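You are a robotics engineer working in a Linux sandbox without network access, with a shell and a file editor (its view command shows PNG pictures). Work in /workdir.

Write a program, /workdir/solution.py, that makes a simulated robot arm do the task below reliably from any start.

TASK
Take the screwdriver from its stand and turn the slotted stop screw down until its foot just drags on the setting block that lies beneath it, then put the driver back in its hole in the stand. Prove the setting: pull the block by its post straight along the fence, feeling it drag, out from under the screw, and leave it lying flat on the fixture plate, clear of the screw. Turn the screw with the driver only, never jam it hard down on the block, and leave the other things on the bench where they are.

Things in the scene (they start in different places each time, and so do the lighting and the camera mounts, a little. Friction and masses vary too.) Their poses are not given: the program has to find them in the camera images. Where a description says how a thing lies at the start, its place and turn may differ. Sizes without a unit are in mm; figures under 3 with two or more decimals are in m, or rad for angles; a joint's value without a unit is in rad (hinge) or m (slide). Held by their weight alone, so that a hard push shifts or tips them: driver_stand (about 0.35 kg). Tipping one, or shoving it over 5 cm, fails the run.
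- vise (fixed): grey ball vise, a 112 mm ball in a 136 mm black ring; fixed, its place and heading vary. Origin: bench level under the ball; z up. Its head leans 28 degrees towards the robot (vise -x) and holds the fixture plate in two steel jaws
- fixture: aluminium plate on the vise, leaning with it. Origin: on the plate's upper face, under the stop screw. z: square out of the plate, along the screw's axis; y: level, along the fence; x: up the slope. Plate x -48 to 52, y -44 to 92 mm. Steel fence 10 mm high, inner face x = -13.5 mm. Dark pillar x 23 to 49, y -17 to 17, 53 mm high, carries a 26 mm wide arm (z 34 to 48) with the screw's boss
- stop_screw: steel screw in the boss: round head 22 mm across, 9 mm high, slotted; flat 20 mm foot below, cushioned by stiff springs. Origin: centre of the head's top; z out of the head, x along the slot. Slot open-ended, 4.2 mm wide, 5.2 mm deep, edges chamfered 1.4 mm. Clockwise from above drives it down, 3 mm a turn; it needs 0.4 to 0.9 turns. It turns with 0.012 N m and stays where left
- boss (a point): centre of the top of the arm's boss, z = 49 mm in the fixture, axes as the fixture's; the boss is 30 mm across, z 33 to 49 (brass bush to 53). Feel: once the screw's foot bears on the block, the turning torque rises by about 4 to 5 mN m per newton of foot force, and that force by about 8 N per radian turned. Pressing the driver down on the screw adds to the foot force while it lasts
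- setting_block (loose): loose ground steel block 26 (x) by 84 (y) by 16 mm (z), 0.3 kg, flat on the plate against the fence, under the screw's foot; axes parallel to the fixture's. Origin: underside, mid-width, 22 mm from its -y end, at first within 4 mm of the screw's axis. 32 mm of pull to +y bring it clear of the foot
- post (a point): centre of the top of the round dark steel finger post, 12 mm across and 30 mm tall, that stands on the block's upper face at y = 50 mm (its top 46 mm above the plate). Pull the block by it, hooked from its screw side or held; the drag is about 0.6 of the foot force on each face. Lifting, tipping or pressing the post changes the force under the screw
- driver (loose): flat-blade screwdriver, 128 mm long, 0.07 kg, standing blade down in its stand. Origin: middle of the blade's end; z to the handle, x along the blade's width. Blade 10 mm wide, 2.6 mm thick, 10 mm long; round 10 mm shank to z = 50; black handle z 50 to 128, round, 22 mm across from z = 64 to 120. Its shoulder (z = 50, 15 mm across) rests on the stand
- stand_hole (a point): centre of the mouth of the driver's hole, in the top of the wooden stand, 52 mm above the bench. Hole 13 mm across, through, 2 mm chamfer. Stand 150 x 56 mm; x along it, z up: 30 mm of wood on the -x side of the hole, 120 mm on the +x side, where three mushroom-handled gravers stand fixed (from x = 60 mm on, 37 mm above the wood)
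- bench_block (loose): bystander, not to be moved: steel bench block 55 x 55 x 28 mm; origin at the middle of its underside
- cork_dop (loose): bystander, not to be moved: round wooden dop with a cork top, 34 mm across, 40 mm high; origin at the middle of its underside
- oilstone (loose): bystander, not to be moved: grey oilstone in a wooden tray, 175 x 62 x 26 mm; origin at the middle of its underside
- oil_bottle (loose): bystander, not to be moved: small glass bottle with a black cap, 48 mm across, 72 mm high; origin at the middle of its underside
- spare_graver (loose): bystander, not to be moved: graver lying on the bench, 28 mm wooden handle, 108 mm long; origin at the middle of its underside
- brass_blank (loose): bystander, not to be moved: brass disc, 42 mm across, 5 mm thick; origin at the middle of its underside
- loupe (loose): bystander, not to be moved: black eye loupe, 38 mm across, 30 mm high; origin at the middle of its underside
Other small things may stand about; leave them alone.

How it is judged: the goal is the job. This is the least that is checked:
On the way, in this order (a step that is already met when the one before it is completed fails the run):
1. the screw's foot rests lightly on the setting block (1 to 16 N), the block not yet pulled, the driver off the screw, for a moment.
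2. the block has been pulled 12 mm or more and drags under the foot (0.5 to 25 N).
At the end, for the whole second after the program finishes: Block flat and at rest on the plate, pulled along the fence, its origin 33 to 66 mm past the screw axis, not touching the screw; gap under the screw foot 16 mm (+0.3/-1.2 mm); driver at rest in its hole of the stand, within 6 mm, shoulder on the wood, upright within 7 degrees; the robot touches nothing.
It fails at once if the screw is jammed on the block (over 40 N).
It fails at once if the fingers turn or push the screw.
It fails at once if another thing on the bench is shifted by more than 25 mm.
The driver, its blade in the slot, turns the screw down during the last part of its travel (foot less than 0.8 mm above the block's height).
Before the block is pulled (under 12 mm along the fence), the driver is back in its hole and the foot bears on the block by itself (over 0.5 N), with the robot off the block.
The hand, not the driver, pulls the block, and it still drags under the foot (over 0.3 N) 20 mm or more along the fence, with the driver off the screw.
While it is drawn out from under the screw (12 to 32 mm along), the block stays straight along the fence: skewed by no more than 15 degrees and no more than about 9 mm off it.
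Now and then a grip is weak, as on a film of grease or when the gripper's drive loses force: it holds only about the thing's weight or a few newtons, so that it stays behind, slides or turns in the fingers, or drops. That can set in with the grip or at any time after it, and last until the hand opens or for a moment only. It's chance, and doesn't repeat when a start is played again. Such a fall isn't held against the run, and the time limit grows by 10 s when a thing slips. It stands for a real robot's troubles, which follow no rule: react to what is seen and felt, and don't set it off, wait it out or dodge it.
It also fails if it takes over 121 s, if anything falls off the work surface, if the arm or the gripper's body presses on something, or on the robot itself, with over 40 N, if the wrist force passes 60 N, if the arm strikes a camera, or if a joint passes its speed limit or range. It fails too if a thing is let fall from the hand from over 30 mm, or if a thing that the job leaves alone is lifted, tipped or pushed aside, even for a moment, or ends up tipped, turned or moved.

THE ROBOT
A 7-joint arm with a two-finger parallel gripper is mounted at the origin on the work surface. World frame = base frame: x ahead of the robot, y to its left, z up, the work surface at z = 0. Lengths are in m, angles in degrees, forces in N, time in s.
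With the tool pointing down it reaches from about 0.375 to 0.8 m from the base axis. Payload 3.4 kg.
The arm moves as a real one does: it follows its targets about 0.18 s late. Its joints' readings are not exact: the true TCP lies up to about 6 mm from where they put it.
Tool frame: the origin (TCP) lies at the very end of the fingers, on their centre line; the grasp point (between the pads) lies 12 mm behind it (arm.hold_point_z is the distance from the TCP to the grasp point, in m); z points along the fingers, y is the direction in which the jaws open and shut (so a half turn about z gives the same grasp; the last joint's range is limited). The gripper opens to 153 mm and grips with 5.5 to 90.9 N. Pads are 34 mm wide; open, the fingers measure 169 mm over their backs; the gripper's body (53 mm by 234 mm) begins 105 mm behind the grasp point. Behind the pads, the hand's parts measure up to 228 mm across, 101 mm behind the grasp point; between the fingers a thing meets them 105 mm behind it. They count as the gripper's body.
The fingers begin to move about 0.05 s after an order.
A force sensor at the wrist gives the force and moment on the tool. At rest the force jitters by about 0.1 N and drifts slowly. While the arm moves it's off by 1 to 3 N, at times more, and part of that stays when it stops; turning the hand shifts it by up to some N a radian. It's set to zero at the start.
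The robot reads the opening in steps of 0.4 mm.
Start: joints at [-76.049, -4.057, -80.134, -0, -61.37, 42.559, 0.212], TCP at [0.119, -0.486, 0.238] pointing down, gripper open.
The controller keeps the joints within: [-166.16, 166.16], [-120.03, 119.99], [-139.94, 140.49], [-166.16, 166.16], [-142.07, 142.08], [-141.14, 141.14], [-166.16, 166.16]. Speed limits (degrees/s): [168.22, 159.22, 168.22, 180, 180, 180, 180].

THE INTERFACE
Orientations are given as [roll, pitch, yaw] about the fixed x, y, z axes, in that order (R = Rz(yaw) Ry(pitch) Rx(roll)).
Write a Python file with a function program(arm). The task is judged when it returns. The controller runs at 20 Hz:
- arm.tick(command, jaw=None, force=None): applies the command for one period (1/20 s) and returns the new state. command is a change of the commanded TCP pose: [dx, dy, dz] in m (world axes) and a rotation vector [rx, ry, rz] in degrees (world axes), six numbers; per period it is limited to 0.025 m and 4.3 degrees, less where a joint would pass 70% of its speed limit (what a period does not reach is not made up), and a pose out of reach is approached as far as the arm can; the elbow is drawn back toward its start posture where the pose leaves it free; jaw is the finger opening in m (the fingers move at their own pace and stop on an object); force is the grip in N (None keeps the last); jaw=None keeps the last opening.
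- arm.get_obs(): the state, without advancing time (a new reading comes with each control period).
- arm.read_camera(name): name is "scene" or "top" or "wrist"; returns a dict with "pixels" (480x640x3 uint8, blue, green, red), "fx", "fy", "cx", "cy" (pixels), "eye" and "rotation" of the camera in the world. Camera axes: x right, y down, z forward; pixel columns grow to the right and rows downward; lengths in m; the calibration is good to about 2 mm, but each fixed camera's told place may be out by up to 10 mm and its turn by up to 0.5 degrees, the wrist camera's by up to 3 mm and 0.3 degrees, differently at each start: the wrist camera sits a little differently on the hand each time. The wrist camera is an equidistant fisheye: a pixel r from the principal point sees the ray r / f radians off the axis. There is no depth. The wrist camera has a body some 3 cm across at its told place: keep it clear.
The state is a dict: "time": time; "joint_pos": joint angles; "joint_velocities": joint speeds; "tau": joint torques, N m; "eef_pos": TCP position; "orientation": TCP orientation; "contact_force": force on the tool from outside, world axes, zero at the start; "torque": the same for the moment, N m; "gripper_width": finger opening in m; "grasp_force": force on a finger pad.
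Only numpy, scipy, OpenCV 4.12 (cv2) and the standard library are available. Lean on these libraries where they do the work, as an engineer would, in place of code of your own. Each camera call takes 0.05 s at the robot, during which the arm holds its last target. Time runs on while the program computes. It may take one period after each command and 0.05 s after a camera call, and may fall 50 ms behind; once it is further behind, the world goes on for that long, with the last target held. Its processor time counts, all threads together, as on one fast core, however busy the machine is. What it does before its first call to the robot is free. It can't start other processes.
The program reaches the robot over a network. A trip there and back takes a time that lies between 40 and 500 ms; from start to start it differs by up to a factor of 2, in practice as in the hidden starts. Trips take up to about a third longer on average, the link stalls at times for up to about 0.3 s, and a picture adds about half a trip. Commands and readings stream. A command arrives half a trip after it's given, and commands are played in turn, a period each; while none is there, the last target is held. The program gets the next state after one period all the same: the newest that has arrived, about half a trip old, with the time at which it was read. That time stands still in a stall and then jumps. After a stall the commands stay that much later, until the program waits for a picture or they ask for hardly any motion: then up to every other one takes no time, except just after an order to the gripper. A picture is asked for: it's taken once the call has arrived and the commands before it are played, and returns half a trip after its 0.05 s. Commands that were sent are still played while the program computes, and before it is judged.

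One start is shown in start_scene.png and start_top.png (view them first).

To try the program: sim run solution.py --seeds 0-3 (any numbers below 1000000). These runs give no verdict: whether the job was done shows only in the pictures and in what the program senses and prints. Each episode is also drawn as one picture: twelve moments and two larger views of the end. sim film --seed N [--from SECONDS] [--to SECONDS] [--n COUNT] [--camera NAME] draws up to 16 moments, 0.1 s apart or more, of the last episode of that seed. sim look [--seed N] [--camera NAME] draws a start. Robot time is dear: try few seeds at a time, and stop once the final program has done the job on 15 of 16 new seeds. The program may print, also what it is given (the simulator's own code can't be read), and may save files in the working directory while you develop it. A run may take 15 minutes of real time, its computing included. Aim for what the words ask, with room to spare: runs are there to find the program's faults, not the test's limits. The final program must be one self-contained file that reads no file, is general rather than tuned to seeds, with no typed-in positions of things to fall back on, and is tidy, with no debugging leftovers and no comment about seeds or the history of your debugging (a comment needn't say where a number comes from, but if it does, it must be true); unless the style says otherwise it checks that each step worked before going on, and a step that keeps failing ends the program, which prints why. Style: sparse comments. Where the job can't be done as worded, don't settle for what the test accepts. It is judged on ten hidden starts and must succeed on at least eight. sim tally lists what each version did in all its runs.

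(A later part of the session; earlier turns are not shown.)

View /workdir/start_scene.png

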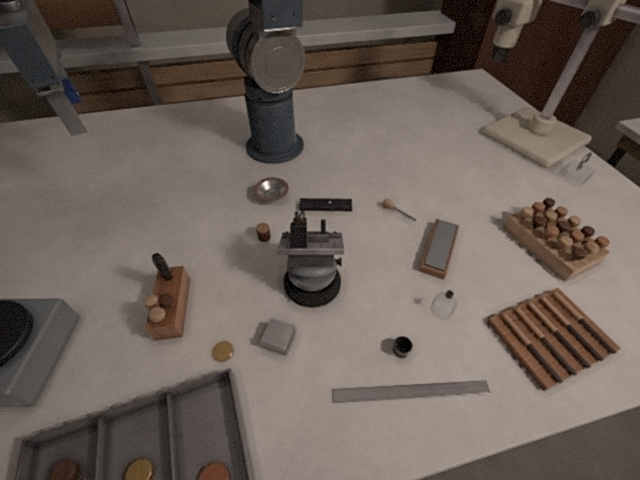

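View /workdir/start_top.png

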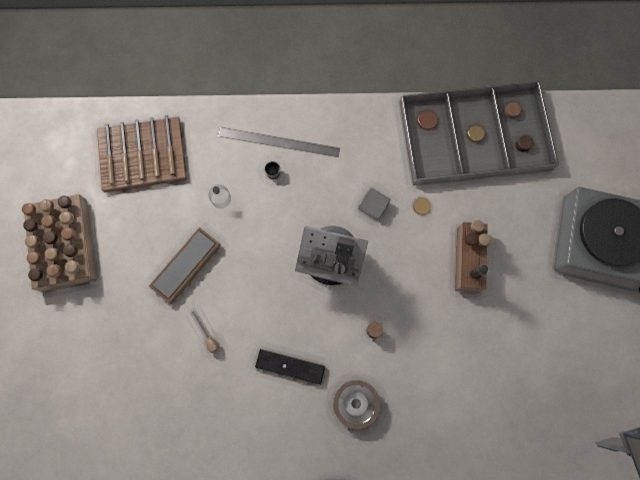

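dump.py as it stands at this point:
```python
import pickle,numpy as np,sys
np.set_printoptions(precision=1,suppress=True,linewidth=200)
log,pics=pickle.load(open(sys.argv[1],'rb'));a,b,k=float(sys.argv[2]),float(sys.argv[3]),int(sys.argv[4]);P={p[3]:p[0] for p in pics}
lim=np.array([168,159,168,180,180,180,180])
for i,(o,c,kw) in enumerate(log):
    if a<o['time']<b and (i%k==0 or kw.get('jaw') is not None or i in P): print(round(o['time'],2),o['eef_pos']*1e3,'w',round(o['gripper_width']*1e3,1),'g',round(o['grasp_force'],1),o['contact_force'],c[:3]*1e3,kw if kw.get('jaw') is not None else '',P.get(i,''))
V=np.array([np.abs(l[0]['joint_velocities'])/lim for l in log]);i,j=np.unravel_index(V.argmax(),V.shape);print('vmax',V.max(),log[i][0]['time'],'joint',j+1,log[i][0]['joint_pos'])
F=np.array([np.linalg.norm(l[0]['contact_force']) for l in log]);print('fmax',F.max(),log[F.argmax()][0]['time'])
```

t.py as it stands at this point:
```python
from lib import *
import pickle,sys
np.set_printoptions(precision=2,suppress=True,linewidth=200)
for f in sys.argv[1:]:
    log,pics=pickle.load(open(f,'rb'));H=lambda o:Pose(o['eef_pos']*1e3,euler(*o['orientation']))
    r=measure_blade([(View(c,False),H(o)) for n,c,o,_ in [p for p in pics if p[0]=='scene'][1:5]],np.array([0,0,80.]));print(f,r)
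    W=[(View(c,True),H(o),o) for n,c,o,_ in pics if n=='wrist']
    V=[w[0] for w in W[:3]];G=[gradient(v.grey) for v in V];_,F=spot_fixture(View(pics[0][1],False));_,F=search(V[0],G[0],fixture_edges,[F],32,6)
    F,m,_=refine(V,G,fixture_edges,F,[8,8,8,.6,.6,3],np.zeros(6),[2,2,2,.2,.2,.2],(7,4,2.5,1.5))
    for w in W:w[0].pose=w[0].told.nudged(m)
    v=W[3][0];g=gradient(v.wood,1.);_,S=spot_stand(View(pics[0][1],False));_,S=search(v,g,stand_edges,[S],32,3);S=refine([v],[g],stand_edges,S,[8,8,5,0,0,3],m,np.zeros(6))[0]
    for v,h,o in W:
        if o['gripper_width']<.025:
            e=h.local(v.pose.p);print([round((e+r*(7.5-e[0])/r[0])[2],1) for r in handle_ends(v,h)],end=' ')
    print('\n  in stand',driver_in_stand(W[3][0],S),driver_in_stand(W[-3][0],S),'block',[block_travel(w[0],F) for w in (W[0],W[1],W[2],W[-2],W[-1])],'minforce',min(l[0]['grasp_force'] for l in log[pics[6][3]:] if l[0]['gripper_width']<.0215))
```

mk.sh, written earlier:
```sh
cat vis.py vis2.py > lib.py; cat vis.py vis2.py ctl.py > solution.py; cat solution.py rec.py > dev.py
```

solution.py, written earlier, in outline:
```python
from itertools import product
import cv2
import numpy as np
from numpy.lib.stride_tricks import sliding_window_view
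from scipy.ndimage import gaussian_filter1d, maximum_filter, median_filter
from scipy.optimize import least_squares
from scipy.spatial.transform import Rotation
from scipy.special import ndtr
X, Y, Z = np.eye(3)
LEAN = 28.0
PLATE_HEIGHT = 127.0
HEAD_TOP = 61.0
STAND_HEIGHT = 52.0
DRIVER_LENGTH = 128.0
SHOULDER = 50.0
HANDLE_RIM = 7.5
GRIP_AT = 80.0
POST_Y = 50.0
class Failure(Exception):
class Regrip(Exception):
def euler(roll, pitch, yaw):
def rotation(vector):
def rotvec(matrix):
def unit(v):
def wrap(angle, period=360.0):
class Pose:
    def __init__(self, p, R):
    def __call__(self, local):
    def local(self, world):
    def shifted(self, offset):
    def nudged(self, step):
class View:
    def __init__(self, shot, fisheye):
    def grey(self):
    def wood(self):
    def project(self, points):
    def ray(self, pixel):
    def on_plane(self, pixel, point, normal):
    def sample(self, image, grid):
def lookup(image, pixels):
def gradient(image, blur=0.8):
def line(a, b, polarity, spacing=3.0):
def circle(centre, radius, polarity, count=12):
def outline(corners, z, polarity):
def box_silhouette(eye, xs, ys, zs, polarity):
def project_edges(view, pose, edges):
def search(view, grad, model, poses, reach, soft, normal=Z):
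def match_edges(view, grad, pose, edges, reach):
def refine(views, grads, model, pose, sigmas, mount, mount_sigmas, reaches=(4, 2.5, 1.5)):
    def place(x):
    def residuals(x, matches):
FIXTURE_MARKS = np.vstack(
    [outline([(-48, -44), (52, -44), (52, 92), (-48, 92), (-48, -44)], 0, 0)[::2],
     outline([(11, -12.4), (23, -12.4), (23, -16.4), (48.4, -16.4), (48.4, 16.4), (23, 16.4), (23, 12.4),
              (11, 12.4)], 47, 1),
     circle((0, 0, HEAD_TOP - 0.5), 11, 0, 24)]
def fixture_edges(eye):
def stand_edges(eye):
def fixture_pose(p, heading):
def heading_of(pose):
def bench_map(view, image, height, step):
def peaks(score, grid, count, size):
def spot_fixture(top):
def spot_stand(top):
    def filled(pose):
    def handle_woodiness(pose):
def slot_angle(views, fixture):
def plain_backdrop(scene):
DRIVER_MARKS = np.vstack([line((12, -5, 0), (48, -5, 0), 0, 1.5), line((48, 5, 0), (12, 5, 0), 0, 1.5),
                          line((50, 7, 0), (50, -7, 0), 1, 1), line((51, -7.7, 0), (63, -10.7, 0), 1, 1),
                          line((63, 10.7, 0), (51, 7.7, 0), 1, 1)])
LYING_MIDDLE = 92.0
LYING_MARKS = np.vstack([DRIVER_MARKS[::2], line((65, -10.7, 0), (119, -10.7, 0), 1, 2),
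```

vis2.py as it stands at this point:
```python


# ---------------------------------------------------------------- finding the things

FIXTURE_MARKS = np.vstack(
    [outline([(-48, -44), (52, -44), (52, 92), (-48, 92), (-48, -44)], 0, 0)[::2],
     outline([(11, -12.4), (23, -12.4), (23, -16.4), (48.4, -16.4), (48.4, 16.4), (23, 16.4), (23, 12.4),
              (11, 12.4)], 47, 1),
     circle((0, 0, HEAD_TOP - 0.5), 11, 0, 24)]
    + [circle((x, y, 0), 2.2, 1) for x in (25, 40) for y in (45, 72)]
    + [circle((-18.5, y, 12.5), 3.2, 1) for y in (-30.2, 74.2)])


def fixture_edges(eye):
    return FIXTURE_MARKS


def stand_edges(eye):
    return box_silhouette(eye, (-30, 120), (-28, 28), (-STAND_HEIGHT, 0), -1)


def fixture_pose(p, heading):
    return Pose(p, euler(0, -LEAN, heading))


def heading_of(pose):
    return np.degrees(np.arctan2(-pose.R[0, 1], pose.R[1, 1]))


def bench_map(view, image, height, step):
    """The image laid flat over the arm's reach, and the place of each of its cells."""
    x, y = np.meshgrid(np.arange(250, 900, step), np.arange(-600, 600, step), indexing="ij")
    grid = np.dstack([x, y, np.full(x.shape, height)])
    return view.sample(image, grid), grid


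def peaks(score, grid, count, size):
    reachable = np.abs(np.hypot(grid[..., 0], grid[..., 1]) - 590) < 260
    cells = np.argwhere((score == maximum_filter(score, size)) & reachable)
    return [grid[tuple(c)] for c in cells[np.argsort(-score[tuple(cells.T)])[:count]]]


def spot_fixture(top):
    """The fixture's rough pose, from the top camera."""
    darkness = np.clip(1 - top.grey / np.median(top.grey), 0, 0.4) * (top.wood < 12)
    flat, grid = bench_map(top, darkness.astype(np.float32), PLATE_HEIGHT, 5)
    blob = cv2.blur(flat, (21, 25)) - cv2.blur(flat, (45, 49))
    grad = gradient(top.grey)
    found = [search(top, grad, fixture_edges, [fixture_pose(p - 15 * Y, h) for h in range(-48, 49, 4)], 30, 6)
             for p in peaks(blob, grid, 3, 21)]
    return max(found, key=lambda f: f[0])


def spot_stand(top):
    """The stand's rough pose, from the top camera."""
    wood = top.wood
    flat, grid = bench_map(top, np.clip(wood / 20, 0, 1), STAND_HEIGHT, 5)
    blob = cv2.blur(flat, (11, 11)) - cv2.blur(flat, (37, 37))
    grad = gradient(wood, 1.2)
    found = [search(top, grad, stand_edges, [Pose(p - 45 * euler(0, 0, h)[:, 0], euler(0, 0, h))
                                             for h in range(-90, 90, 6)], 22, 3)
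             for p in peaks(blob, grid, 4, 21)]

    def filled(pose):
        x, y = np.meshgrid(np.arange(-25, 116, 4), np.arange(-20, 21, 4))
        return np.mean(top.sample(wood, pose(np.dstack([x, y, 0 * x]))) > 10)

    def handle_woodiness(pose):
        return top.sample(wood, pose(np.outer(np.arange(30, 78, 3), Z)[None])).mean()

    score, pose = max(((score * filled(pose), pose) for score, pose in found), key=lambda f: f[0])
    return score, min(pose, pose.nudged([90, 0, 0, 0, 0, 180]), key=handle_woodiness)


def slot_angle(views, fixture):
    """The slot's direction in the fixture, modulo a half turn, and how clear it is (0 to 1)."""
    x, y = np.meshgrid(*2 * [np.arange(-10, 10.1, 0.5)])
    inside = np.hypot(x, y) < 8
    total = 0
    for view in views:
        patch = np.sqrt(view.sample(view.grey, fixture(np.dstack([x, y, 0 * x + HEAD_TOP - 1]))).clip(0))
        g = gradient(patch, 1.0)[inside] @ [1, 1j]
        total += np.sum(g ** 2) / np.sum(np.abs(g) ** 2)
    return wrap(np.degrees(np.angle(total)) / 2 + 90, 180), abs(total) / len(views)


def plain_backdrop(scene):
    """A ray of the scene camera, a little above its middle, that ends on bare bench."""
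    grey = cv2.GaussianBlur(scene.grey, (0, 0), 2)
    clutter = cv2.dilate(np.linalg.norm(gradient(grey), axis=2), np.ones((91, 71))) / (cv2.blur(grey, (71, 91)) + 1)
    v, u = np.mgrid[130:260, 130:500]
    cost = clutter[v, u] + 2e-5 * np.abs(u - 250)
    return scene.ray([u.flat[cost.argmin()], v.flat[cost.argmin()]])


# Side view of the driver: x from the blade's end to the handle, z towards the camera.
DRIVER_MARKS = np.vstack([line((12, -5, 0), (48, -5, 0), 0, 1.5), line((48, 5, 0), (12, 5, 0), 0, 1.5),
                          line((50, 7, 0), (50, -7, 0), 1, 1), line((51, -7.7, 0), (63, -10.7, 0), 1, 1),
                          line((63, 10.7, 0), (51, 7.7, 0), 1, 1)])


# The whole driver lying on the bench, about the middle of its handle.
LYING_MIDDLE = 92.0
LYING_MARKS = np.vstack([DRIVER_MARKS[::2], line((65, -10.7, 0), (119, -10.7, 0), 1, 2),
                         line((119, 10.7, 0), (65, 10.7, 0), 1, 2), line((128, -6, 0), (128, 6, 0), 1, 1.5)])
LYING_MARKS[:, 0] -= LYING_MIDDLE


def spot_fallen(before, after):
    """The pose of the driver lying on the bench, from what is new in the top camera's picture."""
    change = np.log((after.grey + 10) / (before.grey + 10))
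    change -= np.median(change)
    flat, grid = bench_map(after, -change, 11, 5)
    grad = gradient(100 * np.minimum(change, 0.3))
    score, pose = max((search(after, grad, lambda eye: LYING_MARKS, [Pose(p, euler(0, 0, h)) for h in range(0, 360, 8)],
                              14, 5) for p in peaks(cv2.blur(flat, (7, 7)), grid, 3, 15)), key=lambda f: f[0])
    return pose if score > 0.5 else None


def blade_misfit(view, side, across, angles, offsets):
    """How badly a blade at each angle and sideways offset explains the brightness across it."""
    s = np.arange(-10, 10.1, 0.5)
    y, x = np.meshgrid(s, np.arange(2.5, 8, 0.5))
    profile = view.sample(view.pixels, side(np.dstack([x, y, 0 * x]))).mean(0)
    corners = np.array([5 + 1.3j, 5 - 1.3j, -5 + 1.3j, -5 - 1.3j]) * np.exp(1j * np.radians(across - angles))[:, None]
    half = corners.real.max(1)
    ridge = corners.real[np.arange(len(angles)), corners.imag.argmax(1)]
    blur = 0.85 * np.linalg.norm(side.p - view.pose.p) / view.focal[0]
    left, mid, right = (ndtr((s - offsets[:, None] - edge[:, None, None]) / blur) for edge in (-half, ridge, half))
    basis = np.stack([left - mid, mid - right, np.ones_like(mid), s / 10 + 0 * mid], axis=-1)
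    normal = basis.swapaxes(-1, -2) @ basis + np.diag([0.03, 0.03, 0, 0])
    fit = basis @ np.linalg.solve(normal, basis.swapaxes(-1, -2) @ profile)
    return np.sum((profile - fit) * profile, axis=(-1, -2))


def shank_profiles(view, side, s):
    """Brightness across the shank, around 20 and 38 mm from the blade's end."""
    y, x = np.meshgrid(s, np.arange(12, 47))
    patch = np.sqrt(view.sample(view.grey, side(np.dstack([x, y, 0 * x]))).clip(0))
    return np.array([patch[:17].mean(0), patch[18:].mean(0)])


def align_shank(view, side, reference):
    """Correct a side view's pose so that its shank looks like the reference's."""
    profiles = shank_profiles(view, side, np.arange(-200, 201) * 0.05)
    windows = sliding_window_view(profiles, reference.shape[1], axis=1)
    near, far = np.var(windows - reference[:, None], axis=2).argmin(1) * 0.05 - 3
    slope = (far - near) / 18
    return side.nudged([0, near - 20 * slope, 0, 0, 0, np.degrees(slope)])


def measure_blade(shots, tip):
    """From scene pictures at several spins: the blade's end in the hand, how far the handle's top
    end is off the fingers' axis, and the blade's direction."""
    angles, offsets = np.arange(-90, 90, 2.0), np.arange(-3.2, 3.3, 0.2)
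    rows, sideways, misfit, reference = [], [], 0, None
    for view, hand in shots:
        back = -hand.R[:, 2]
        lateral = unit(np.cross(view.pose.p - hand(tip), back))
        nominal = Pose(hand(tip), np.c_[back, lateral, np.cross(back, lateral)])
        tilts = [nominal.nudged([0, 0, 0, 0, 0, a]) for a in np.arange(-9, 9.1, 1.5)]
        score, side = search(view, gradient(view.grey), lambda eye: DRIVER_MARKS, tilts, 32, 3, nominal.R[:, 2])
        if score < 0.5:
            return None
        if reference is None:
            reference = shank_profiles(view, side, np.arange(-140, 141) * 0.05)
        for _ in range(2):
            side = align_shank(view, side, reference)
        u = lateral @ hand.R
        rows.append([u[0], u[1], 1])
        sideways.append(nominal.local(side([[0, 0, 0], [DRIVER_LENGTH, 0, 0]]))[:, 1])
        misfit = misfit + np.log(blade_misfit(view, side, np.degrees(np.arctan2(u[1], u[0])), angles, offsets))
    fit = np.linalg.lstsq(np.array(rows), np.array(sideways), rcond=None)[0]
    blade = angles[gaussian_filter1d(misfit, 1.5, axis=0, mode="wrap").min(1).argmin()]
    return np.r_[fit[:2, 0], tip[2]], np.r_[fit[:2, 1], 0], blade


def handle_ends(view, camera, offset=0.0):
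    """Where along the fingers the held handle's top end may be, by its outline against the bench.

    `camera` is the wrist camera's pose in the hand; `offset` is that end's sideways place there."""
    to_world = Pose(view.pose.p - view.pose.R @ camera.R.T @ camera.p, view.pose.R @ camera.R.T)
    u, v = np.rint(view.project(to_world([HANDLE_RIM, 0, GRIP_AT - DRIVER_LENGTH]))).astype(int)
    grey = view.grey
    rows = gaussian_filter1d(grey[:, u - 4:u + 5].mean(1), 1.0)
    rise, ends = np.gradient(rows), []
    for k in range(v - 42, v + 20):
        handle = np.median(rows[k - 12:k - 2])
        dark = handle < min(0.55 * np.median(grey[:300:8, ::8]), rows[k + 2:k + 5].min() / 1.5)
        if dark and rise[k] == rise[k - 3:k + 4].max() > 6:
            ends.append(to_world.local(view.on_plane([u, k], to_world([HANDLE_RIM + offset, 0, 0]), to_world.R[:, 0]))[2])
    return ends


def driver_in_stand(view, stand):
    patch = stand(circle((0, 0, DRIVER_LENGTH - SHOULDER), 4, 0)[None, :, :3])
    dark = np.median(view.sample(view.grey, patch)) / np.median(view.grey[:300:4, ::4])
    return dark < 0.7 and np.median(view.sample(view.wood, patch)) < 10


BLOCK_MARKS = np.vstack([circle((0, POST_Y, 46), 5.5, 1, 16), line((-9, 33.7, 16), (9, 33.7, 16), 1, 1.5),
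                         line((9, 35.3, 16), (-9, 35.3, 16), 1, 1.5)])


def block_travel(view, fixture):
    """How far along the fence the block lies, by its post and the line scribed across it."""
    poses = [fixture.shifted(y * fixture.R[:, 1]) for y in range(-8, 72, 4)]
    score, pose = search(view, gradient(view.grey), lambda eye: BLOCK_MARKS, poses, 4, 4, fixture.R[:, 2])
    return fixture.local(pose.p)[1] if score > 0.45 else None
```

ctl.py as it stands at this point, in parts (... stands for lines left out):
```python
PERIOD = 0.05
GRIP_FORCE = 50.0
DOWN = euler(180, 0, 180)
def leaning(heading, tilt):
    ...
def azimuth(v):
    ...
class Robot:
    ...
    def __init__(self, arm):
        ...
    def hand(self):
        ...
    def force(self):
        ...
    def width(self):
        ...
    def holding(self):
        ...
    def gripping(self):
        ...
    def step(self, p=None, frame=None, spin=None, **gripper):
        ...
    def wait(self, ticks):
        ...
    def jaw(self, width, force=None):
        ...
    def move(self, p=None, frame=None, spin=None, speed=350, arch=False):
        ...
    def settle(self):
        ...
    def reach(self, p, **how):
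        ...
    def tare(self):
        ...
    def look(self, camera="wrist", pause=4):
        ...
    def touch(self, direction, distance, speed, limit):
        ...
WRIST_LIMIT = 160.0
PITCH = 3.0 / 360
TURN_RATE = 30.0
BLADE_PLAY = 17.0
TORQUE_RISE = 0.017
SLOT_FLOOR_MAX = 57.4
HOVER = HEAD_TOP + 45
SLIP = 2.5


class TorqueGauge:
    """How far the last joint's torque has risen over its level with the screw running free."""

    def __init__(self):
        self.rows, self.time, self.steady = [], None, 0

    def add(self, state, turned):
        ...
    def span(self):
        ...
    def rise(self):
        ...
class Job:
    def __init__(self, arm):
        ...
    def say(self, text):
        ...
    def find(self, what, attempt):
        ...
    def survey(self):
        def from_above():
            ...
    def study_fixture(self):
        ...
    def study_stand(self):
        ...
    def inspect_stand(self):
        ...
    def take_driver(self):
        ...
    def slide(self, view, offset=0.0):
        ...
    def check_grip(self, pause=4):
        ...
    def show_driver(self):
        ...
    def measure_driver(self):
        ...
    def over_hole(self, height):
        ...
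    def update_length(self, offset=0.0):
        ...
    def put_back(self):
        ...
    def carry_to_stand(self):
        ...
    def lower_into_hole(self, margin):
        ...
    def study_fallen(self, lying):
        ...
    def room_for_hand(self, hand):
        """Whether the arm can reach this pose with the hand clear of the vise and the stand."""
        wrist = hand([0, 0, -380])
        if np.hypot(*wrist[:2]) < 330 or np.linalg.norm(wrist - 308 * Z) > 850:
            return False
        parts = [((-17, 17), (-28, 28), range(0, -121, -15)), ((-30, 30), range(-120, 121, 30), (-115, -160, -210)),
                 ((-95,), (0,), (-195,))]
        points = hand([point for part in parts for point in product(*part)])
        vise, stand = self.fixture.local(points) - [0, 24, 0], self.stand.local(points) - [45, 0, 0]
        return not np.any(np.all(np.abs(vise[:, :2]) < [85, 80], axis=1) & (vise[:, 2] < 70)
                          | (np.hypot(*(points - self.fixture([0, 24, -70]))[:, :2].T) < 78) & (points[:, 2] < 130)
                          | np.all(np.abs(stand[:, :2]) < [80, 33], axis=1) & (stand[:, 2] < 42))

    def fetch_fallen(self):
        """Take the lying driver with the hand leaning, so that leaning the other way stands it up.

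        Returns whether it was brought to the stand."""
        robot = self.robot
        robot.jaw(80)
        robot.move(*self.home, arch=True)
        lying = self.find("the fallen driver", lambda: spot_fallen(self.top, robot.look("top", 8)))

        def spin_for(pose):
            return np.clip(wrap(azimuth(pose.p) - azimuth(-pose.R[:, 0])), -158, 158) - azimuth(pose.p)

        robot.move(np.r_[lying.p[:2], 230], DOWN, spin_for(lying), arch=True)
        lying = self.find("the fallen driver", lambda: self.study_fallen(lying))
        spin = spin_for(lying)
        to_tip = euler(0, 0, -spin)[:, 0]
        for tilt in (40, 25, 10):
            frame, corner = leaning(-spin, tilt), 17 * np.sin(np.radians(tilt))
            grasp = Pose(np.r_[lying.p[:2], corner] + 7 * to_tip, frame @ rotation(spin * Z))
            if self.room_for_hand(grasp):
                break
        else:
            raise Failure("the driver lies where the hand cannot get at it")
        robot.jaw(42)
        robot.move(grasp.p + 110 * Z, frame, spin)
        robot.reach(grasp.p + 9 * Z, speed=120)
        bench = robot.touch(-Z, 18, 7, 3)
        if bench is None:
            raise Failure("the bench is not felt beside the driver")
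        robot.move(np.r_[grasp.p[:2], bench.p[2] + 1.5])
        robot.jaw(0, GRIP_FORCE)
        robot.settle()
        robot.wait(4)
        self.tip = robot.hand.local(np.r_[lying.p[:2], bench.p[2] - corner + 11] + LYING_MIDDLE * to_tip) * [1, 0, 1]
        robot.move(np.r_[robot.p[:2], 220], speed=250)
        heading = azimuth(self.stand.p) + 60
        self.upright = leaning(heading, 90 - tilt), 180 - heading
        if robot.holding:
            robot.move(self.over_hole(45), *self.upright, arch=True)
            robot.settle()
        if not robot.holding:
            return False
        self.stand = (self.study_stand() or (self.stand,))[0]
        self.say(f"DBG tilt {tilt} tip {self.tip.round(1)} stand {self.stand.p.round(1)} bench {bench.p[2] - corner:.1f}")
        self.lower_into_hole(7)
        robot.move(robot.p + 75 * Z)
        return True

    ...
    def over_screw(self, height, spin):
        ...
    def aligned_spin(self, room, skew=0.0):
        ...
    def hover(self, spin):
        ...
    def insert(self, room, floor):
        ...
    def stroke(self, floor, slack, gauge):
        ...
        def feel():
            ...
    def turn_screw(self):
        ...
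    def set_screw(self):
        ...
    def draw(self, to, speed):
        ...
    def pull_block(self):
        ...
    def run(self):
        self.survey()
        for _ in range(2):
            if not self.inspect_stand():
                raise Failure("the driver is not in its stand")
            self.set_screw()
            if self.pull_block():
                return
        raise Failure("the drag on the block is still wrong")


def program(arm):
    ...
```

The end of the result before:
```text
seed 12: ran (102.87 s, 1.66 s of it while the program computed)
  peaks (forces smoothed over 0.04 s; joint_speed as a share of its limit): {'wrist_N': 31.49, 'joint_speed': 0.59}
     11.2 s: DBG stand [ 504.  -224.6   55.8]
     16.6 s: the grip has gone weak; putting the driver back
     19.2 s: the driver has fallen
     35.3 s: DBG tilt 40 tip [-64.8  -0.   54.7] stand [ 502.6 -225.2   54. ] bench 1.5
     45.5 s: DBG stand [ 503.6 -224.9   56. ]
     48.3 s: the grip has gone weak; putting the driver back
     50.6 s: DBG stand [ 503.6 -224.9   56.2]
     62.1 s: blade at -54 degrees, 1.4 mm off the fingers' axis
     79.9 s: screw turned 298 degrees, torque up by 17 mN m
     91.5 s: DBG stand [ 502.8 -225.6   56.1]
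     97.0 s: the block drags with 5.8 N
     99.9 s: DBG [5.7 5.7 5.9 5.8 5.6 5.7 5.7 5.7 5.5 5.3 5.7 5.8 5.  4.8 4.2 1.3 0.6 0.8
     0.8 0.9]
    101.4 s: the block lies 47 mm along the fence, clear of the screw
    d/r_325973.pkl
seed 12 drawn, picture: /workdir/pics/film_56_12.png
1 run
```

```bash
cd /workdir; python3 dump.py d/r_325973.pkl 27 50 8; sim film --seed 12 --from 22 --to 46 --n 16
```

View /workdir/pics/film_56_12.png

```text
27.31 [449.8 -15.6  35.7] w 42.1 g 0.0 [ 1.4 -0.4  0.2] [0. 0. 0.]  
27.7 [449.8 -15.8  20.3] w 42.1 g 0.0 [0.6 0.  0.4] [-0.4  0.2 -0.2]  
28.11 [449.7 -15.7  19.9] w 42.1 g 0.0 [ 1.1 -0.1  0.3] [ 0.   0.  -0.3]  
28.51 [448.8 -15.4  17.8] w 42.1 g 0.0 [ 0.9 -0.1  0.4] [ 0.   0.  -0.3]  
28.91 [448.8 -15.5  15.1] w 42.1 g 0.0 [ 1.  -0.1  0.5] [ 0.   0.  -0.3]  
29.31 [448.9 -15.2  12.4] w 42.1 g 2.4 [-0.7 -1.3  5.2] [ 0.   0.  -0.3]  
29.51 [449.1 -15.1  11.9] w 42.1 g 11.8 [-10.9  -9.1  23.9] [0. 0. 0.] {'jaw': 0.0, 'force': 50.0} 
29.71 [449.1 -15.1  12.1] w 42.1 g 6.4 [-8.2 -5.6 12.9] [0. 0. 0.]  
30.11 [448.6 -14.8  12.7] w 21.2 g 50.0 [ 1.3 -0.3 -0.4] [0.  0.  1.7]  
30.51 [447.8 -14.2  17.4] w 21.2 g 50.0 [ 0.7  0.2 -1.7] [ 0.   0.  12.2]  
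30.91 [449.8 -15.8  92.2] w 21.2 g 50.0 [ 1.2 -0.2 -1.1] [ 0.   0.  12.2]  
31.31 [449.7 -16.8 187.5] w 21.2 g 50.0 [1.5 0.4 0.6] [ 0.3 -1.1  0.5]  
31.71 [448.9 -17.6 220.4] w 21.2 g 50.0 [ 1.2 -0.3 -0.9] [ 1.1 -4.3  1.9]  
32.11 [455.3 -43.5 232.7] w 21.2 g 50.0 [ 0.8  0.  -0.5] [ 1.1 -4.3  1. ]  
32.51 [464.1 -77.4 243.8] w 21.2 g 50.0 [ 0.7 -0.4 -1.7] [ 1.1 -4.3 -0.3]  
32.91 [ 473.  -111.5  246. ] w 21.2 g 50.0 [-0.4 -0.  -1.3] [ 1.1 -4.3 -1.7]  
33.31 [ 481.9 -145.5  237.2] w 21.2 g 50.0 [-0.2  0.7 -0.7] [ 1.1 -4.3 -2.8]  
33.71 [ 490.4 -178.9  218.3] w 21.2 g 50.0 [-0.   1.3 -0.8] [ 1.  -3.7 -3. ]  
34.11 [ 498.8 -211.4  193.6] w 21.2 g 50.0 [ 0.8  1.6 -1.1] [0. 0. 0.]  
34.51 [ 502.2 -223.1  185.5] w 21.2 g 50.0 [ 0.2  0.8 -0.2] [0. 0. 0.]  
34.91 [ 502.8 -224.8  186.5] w 21.2 g 50.0 [ 0.2  1.  -0.2] [0. 0. 0.]  
35.38 [ 503.  -224.2  186.3] w 21.2 g 50.0 [ 0.2  0.8 -0.5] [-0.  -0.1 -1.5]  wrist
35.73 [ 503.  -224.6  185.2] w 21.2 g 50.0 [-0.   0.9  0.3] [-0.  -0.2 -4.4]  
36.12 [ 502.4 -224.9  153.1] w 21.2 g 50.0 [ 0.3  0.9 -1.4] [0. 0. 0.]  
36.52 [ 502.8 -226.4  146.2] w 21.2 g 50.0 [ 0.1  1.  -0.3] [0. 0. 0.]  
36.92 [ 502.7 -226.   145.3] w 21.2 g 50.0 [ 0.2  1.1 -0.3] [ 0.   0.  -0.3]  
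37.33 [ 502.8 -226.   143.2] w 21.2 g 50.0 [ 0.4  0.8 -0.3] [ 0.   0.  -0.3]  
37.73 [ 502.7 -225.9  140.2] w 21.2 g 50.0 [ 0.   1.  -0.2] [ 0.   0.  -0.4]  
38.12 [ 502.7 -225.8  137.5] w 21.2 g 50.0 [ 0.1  1.2 -0.4] [ 0.   0.  -0.3]  
38.52 [ 502.7 -225.8  134.6] w 21.2 g 50.0 [-0.   0.9 -0.2] [ 0.   0.  -0.3]  
38.92 [ 502.7 -225.9  131.8] w 21.2 g 50.0 [-0.2  0.8 -0.1] [0. 0. 0.]  
39.33 [ 502.7 -225.9  129.6] w 21.2 g 50.0 [ 0.1  0.8 -0.1] [0. 0. 0.]  
39.42 [ 502.8 -226.   129.6] w 21.2 g 50.0 [-0.1  1.  -0.2] [0. 0. 0.] {'jaw': 0.0, 'force': 12} 
39.73 [ 502.8 -226.1  129.4] w 21.6 g 12.0 [-0.2  1.4  0.1] [ 0.   0.  -3.8]  
40.12 [ 502.6 -225.6  106.7] w 21.6 g 12.0 [-0.2  1.2 -0.6] [0. 0. 0.]  
40.52 [ 502.7 -225.8   95.7] w 21.6 g 12.0 [ 0.1  0.7 -0.4] [0. 0. 0.]  
40.92 [ 502.9 -226.1   95.6] w 21.6 g 12.0 [-0.2  1.  -0.4] [ 0.   0.  -0.3]  
41.33 [ 502.7 -226.    93.1] w 21.6 g 12.0 [0.1 1.2 0. ] [ 0.   0.  -0.3]  
41.73 [ 502.9 -225.9   90.9] w 21.6 g 12.0 [-0.4  0.8  3. ] [ 0.   0.  -0.3]  
41.83 [ 503.1 -225.8   90.8] w 21.6 g 12.0 [-1.9  0.7  7. ] [0. 0. 0.] {'jaw': 0.045, 'force': None} 
42.12 [ 503.2 -226.    90.2] w 33.8 g 0.0 [-0.1  1.1  0.1] [0. 0. 0.]  
42.52 [ 502.3 -224.5   94.5] w 45.0 g 0.0 [-0.4  1.2 -1.3] [0.  0.  3.8]  
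42.58 [ 502.  -223.5  100.1] w 45.0 g 0.0 [-0.2  1.8 -1.6] [0. 0. 0.] {'jaw': 0.07, 'force': None} 
42.92 [ 504.2 -228.4  165.2] w 65.2 g 0.0 [0.6 0.3 1.6] [ 0.   0.  -0.2]  
43.33 [ 500.8 -223.9  162.5] w 69.8 g 0.0 [-0.6  0.3  0.9] [ 0.   0.  -0.2]  
43.73 [ 500.8 -223.8  161.4] w 69.8 g 0.0 [-0.4  0.8  0.1] [ 0.   0.  -0.2]  
44.12 [ 501.1 -224.6  160.6] w 69.8 g 0.0 [-0.6 -0.1 -0.3] [ 0.   0.  -0.2]  
44.52 [ 501.  -224.9  159.2] w 69.8 g 0.0 [ 0.3 -0.4  0.8] [ 0.   0.  -0.2]  
44.92 [ 501.  -225.1  157.8] w 69.8 g 0.0 [ 0.  -0.3  0.3] [0. 0. 0.]  
45.63 [ 502.3 -226.2  158.5] w 69.8 g 0.0 [ 0.2 -0.5  0.1] [0. 0. 0.] {'jaw': 0.036, 'force': None} wrist
45.74 [ 502.6 -226.2  158.7] w 69.8 g 0.0 [ 0.1 -0.6  0. ] [ 0.5  0.2 -6.5]  
46.13 [ 503.4 -225.6  148.9] w 36.4 g 0.0 [ 0.6 -0.7 -0.3] [0. 0. 0.]  
46.54 [ 503.7 -225.5  145.6] w 36.0 g 0.0 [ 0.3 -0.2  0.5] [ 0.1  0.  -5.9]  
46.94 [ 504.1 -225.3  119.7] w 36.0 g 0.0 [-0.6 -0.1  0.2] [0. 0. 0.]  
47.34 [ 503.8 -225.    87. ] w 36.0 g 0.0 [ 0.6 -0.2 -0. ] [0. 0. 0.]  
47.38 [ 504.3 -225.2   87.1] w 36.0 g 0.0 [ 0.5 -0.4  0.4] [0. 0. 0.] {'jaw': 0.0, 'force': 50.0} 
47.73 [ 505.  -225.5   87.2] w 21.2 g 50.0 [ 0.  -0.3  0.9] [0. 0. 0.]  
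48.3 [ 504.9 -225.4   86.9] w 22.0 g 1.7 [ 0.5 -0.4  0.4] [-0.   0.   2.4]  wrist
48.5 [ 504.8 -225.4   86.9] w 22.0 g 1.7 [ 0.5 -0.5  0.6] [0. 0. 0.]  
49.15 [ 505.  -225.5   89.7] w 21.2 g 50.0 [ 0.5 -0.4 -0.5] [0. 0. 0.] {'jaw': 0.045, 'force': None} wrist
49.26 [ 504.9 -225.5   89.6] w 21.2 g 50.0 [ 0.6 -0.6 -0.4] [0. 0. 0.]  
49.51 [ 504.8 -225.4   89.3] w 40.7 g 0.0 [ 0.6 -0.1  0.3] [0. 0. 0.] {'jaw': 0.07, 'force': None} 
49.66 [ 504.7 -225.4   89.3] w 45.0 g 0.0 [ 0.4 -0.1  0.4] [-0.2  0.1 11.1]  
vmax 0.5923925174866469 82.1333 joint 7 [  9.2 -28.5 -97.7  -7.  -62.8  26.6 112.5]
fmax 31.946526027460944 29.6083
picture: /workdir/pics/part_1_12.png
```

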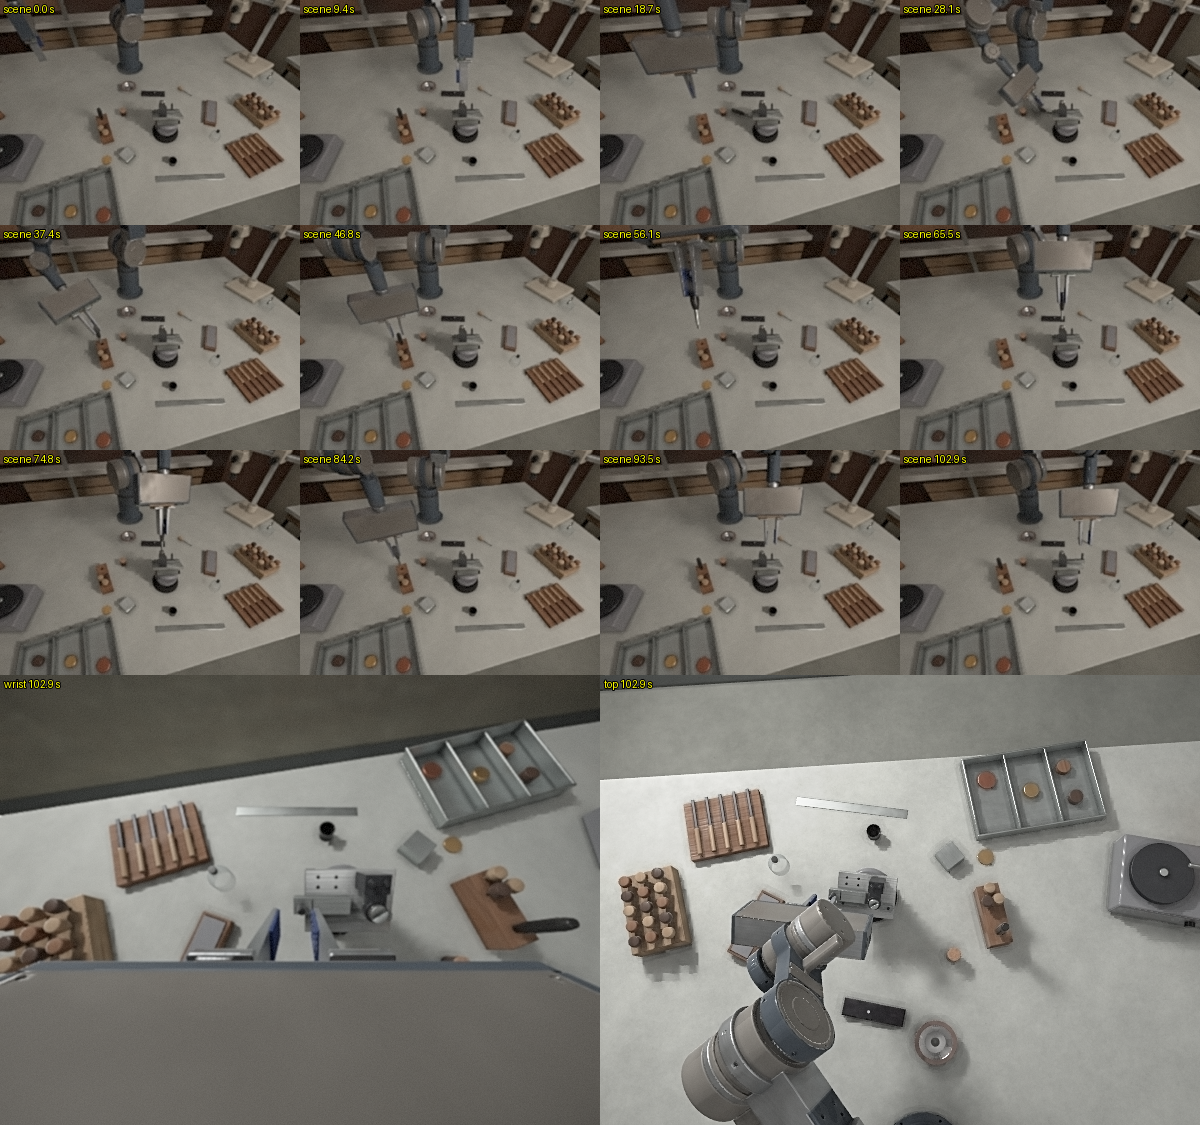

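```bash
cd /workdir; python3 - <<'E'
import re
s=open('vis2.py').read()
s=s.replace("def block_travel(view, fixture):","def block_travel(view, fixture, low, high):").replace("for y in range(-8, 72, 4)]","for y in range(low, high + 1, 4)]")
open('vis2.py','w').write(s)
s=open('ctl.py').read()
def rep(a,b,n=1):
    global s
    assert s.count(a)==n,(a,s.count(a))
    s=s.replace(a,b)
s=re.sub(r'.*DBG.*\n','',s)
rep("robot.reach(grasp.p + 9 * Z, speed=120)\n        bench = robot.touch(-Z, 18, 7, 3)","robot.reach(grasp.p + 8 * Z, speed=120)\n        bench = robot.touch(-Z, 16, 4, 3)")
a=s.index("        vise, stand = self.fixture.local");b=s.index("    def fetch_fallen")
s=s[:a]+'''        boxes = ((self.fixture, (-70, -56, -60), (75, 104, 70)), (self.stand, (-35, -33, -60), (125, 33, 42)))
        in_box = any(np.all((pose.local(points) > low) & (pose.local(points) < high), axis=1).any()
                     for pose, low, high in boxes)
        from_ball = np.linalg.norm(points - self.fixture([0, 24, -70]), axis=1)
        return not in_box and from_ball.min() > 80

'''+s[b:]
a=s.index("    def draw(");b=s.index("    def run(")
s=s[:a]+'''    def draw(self, travel, speed, zero):
        """Push the post until the block is `travel` along the fence; returns rows of travel and drag."""
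        robot, along = self.robot, self.fixture.R[:, 1]
        start, rows = robot.p, []
        distance = HOOKED + travel - self.fixture.local(start)[1]
        for tick in range(int(distance / speed / PERIOD) + 9):
            robot.step(start + along * min((tick + 1) * speed * PERIOD, distance))
            rows.append([self.fixture.local(robot.hand.p)[1] - HOOKED, (zero - robot.force) @ along])
        return median_filter(rows, (3, 1))

    def pull_block(self):
        """Hook the post and try the drag over a few mm; if it is right, draw the block out."""
        robot, fixture = self.robot, self.fixture
        robot.jaw(HOOK_JAW)
        robot.move(fixture([0, POST_Y, 85]), fixture.R @ DOWN, 0, arch=True)
        robot.settle()
        start = self.find("the block", lambda: block_travel(robot.look(pause=0), fixture, -4, 8))
        robot.move(fixture([0, HOOKED + start - 6, 24]), speed=80)
        robot.settle()
        zero = robot.tare()
        drag = self.draw(start + 4, 12, zero)[:, 1].max()
        self.say(f"the block drags with {drag:.1f} N")
        felt = self.draw(47, 18, zero) if 2.5 < drag < 16 else None
        robot.move(robot.p - 4 * fixture.R[:, 1])
        robot.move(robot.p + 61 * fixture.R[:, 2], speed=100)
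        if felt is None:
            return False
        under, clear = np.interp([22, 42], *felt.T)
        travel = self.find("the block", lambda: block_travel(robot.look(), fixture, 0, 68))
        self.say(f"drag {under:.1f} N at 22 mm and {clear:.1f} N at 42 mm; the block lies {travel:.0f} mm along the fence")
        if under < clear + 1 or not 36 < travel < 63:
            raise Failure("the pull has not proved the setting")
        return True

'''+s[b:]
rep("SLIP = 2.5\n","SLIP = 2.5\nHOOK_JAW = 34.0\nHOOKED = POST_Y - 6 + HOOK_JAW / 2\n")
rep('''            if self.pull_block():
                return
''','''            if self.pull_block():
                self.say("done")
                return
''')
open('ctl.py','w').write(s)
E
sh mk.sh; cat > t.py <<'E'
from solution import *
import solution,pickle,sys,glob
np.set_printoptions(precision=2,suppress=True,linewidth=200)
ls=np.linalg.lstsq;RES=[]
def spy(A,b,rcond): r=ls(A,b,rcond=None);RES.append((A@r[0]-b)[:,0]);return r
for f in sorted(glob.glob('d/r_*')):
    log,pics=pickle.load(open(f,'rb'));H=lambda o:Pose(o['eef_pos']*1e3,euler(*o['orientation']))
    W=[(View(c,True),H(o),o) for n,c,o,_ in pics if n=='wrist']
    V=[w[0] for w in W[:3]];G=[gradient(v.grey) for v in V];_,F=spot_fixture(View(pics[0][1],False));_,F=search(V[0],G[0],fixture_edges,[F],32,6)
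    F,m,sh=refine(V,G,fixture_edges,F,[8,8,8,.6,.6,3],np.zeros(6),[2,2,2,.2,.2,.2],(7,4,2.5,1.5))
    for w in W:w[0].pose=w[0].told.nudged(m)
    v=W[3][0];g=gradient(v.wood,1.);_,S=spot_stand(View(pics[0][1],False));_,S=search(v,g,stand_edges,[S],32,3);S,_,s2=refine([v],[g],stand_edges,S,[8,8,5,0,0,3],m,np.zeros(6))
    v,h,o=W[4];cam=Pose(h.local(v.pose.p),h.R.T@v.pose.R);print(f,round(sh,2),round(s2,2),end=' ');D=[]
    for v,h,o in W:
        if .02<o['gripper_width']<.025: print(np.round(handle_ends(v,cam),0),end='')
        elif np.linalg.norm(h.p-S([0,0,105]))<30:
            p=S(circle((0,0,78),4,0)[None,:,:3]);D.append([np.median(v.sample(v.grey,p))/np.median(v.grey[:300:4,::4]),np.median(v.sample(v.wood,p))])
    print('\n    ',np.array(D).T.tolist().__repr__() and np.array(D).T.ravel(),end=' ')
    sc=[p for p in pics if p[0]=='scene'][1:]
    if len(sc)>=6:
        np.linalg.lstsq=spy;r=measure_blade([(View(c,False),H(o)) for n,c,o,_ in sc[-6:]],np.array([0,0,80.]));np.linalg.lstsq=ls;print(r[0],r[1],RES[-1],end='')
    print()
E
python3 t.py
```

```text
d/r_304725.pkl 0.82 0.87 [-50.][-49.][-50.][-50.][-50.][-50.]
     [ 0.37  0.3  -1.46 -0.81] 
d/r_306635.pkl 0.84 0.77 [-51.][-50.][-50.][-51.][-50.][-51.]
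     [0.36 0.34 0.93 0.55] 
d/r_310004.pkl 0.85 0.86 [-50.][-50.][-50.][-50.][-50.]
     [0.39 0.4  1.52 1.03] 
d/r_314381.pkl 0.85 0.86 [-51.][-51.][-51.][-51.][-52.][-52.][][-52.][-52.][-52.]
     [ 0.41  0.27  0.3  -1.4  -0.69 -1.1 ] [ 0.64 -0.05 80.  ] [1.17 0.19 0.  ] [-0.07  0.12 -0.03 -0.05  0.    0.02]
d/r_320482.pkl 0.89 0.87 [-51.][-51.][-50.][-51.][-51.][-51.][-51.]
     [ 0.36  0.34 -0.57 -0.99] 
d/r_321409.pkl 0.86 0.89 [-51.][-51.][-52.][-51.][-51.][-51.]
     [0.29 0.35 0.3  0.52] 
d/r_322499.pkl 0.9 0.87 [-50.][-50.][-50.][-51.][-51.][-51.]
     [0.46 0.45 0.03 0.88] 
d/r_325973.pkl 0.85 0.85 [-51.][-51.][][-51.][-49.][-51.][-51.][  9. -51.][  9. -51.][-51.]
     [  0.44   0.49   0.47   0.45   0.43  -0.41 -39.62  -0.58  -0.65  -0.2 ] [ 1.39  0.25 80.  ] [ 1.67 -0.5   0.  ] [ 0.08 -0.16  0.09  0.02 -0.02 -0.01]
d/r_329977.pkl 0.86 0.87 [-51.][-51.][-51.][-51.][-51.][-51.]
     [ 0.34  0.33 -1.73 -1.65] 
d/r_335024.pkl 0.89 0.86 [-49.][-49.][-49.][-49.][-49.][-49.]
     [ 0.36  0.51 -1.59 -1.91] 
d/r_339940.pkl 0.84 0.87 [-49.][-49.][-50.][-50.][-49.][-50.][-50.][-50.][-50.][-50.][-50.]
     [ 0.34  0.29  0.29 -1.8  -1.11 -1.25] [ 0.32 -0.05 80.  ] [0.78 0.46 0.  ] [-0.02  0.05 -0.03  0.   -0.    0.01]
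d/r_340169.pkl 0.9 0.75 [-51.][-51.][-49.][-48.][-49.][-49.][-49.][-51.][-51.][-51.][-51.][-51.][-51.]
     [0.38 0.37 0.36 0.38 1.43 1.94 1.69 2.12] [ 0.15  0.01 80.  ] [0.68 0.   0.  ] [-0.18  0.28 -0.02 -0.09 -0.1   0.12]
d/r_344600.pkl 0.9 0.9 [-51.][-51.][-51.][-51.][-51.][-51.]
     [0.46 0.48 0.6  0.57] [-0.01  0.11 80.  ] [0.36 0.26 0.  ] [-0.07  0.08  0.07 -0.11 -0.01  0.04]
d/r_345587.pkl 0.92 0.86 [-50.][-50.][-50.][-50.][-50.][-50.][-50.]
     [ 0.36  0.4  -0.1  -0.27] 
d/r_346783.pkl 0.84 0.86 [-50.][-52.][-52.][-53.][-53.][  5. -21. -53.][  5. -52.]
     [  0.34   0.29   0.36   0.33  -1.25 -28.43  -1.43  -1.24] [ 1.36  0.18 80.  ] [1.72 0.13 0.  ] [-0.05  0.12 -0.08 -0.03  0.04 -0.01]
```

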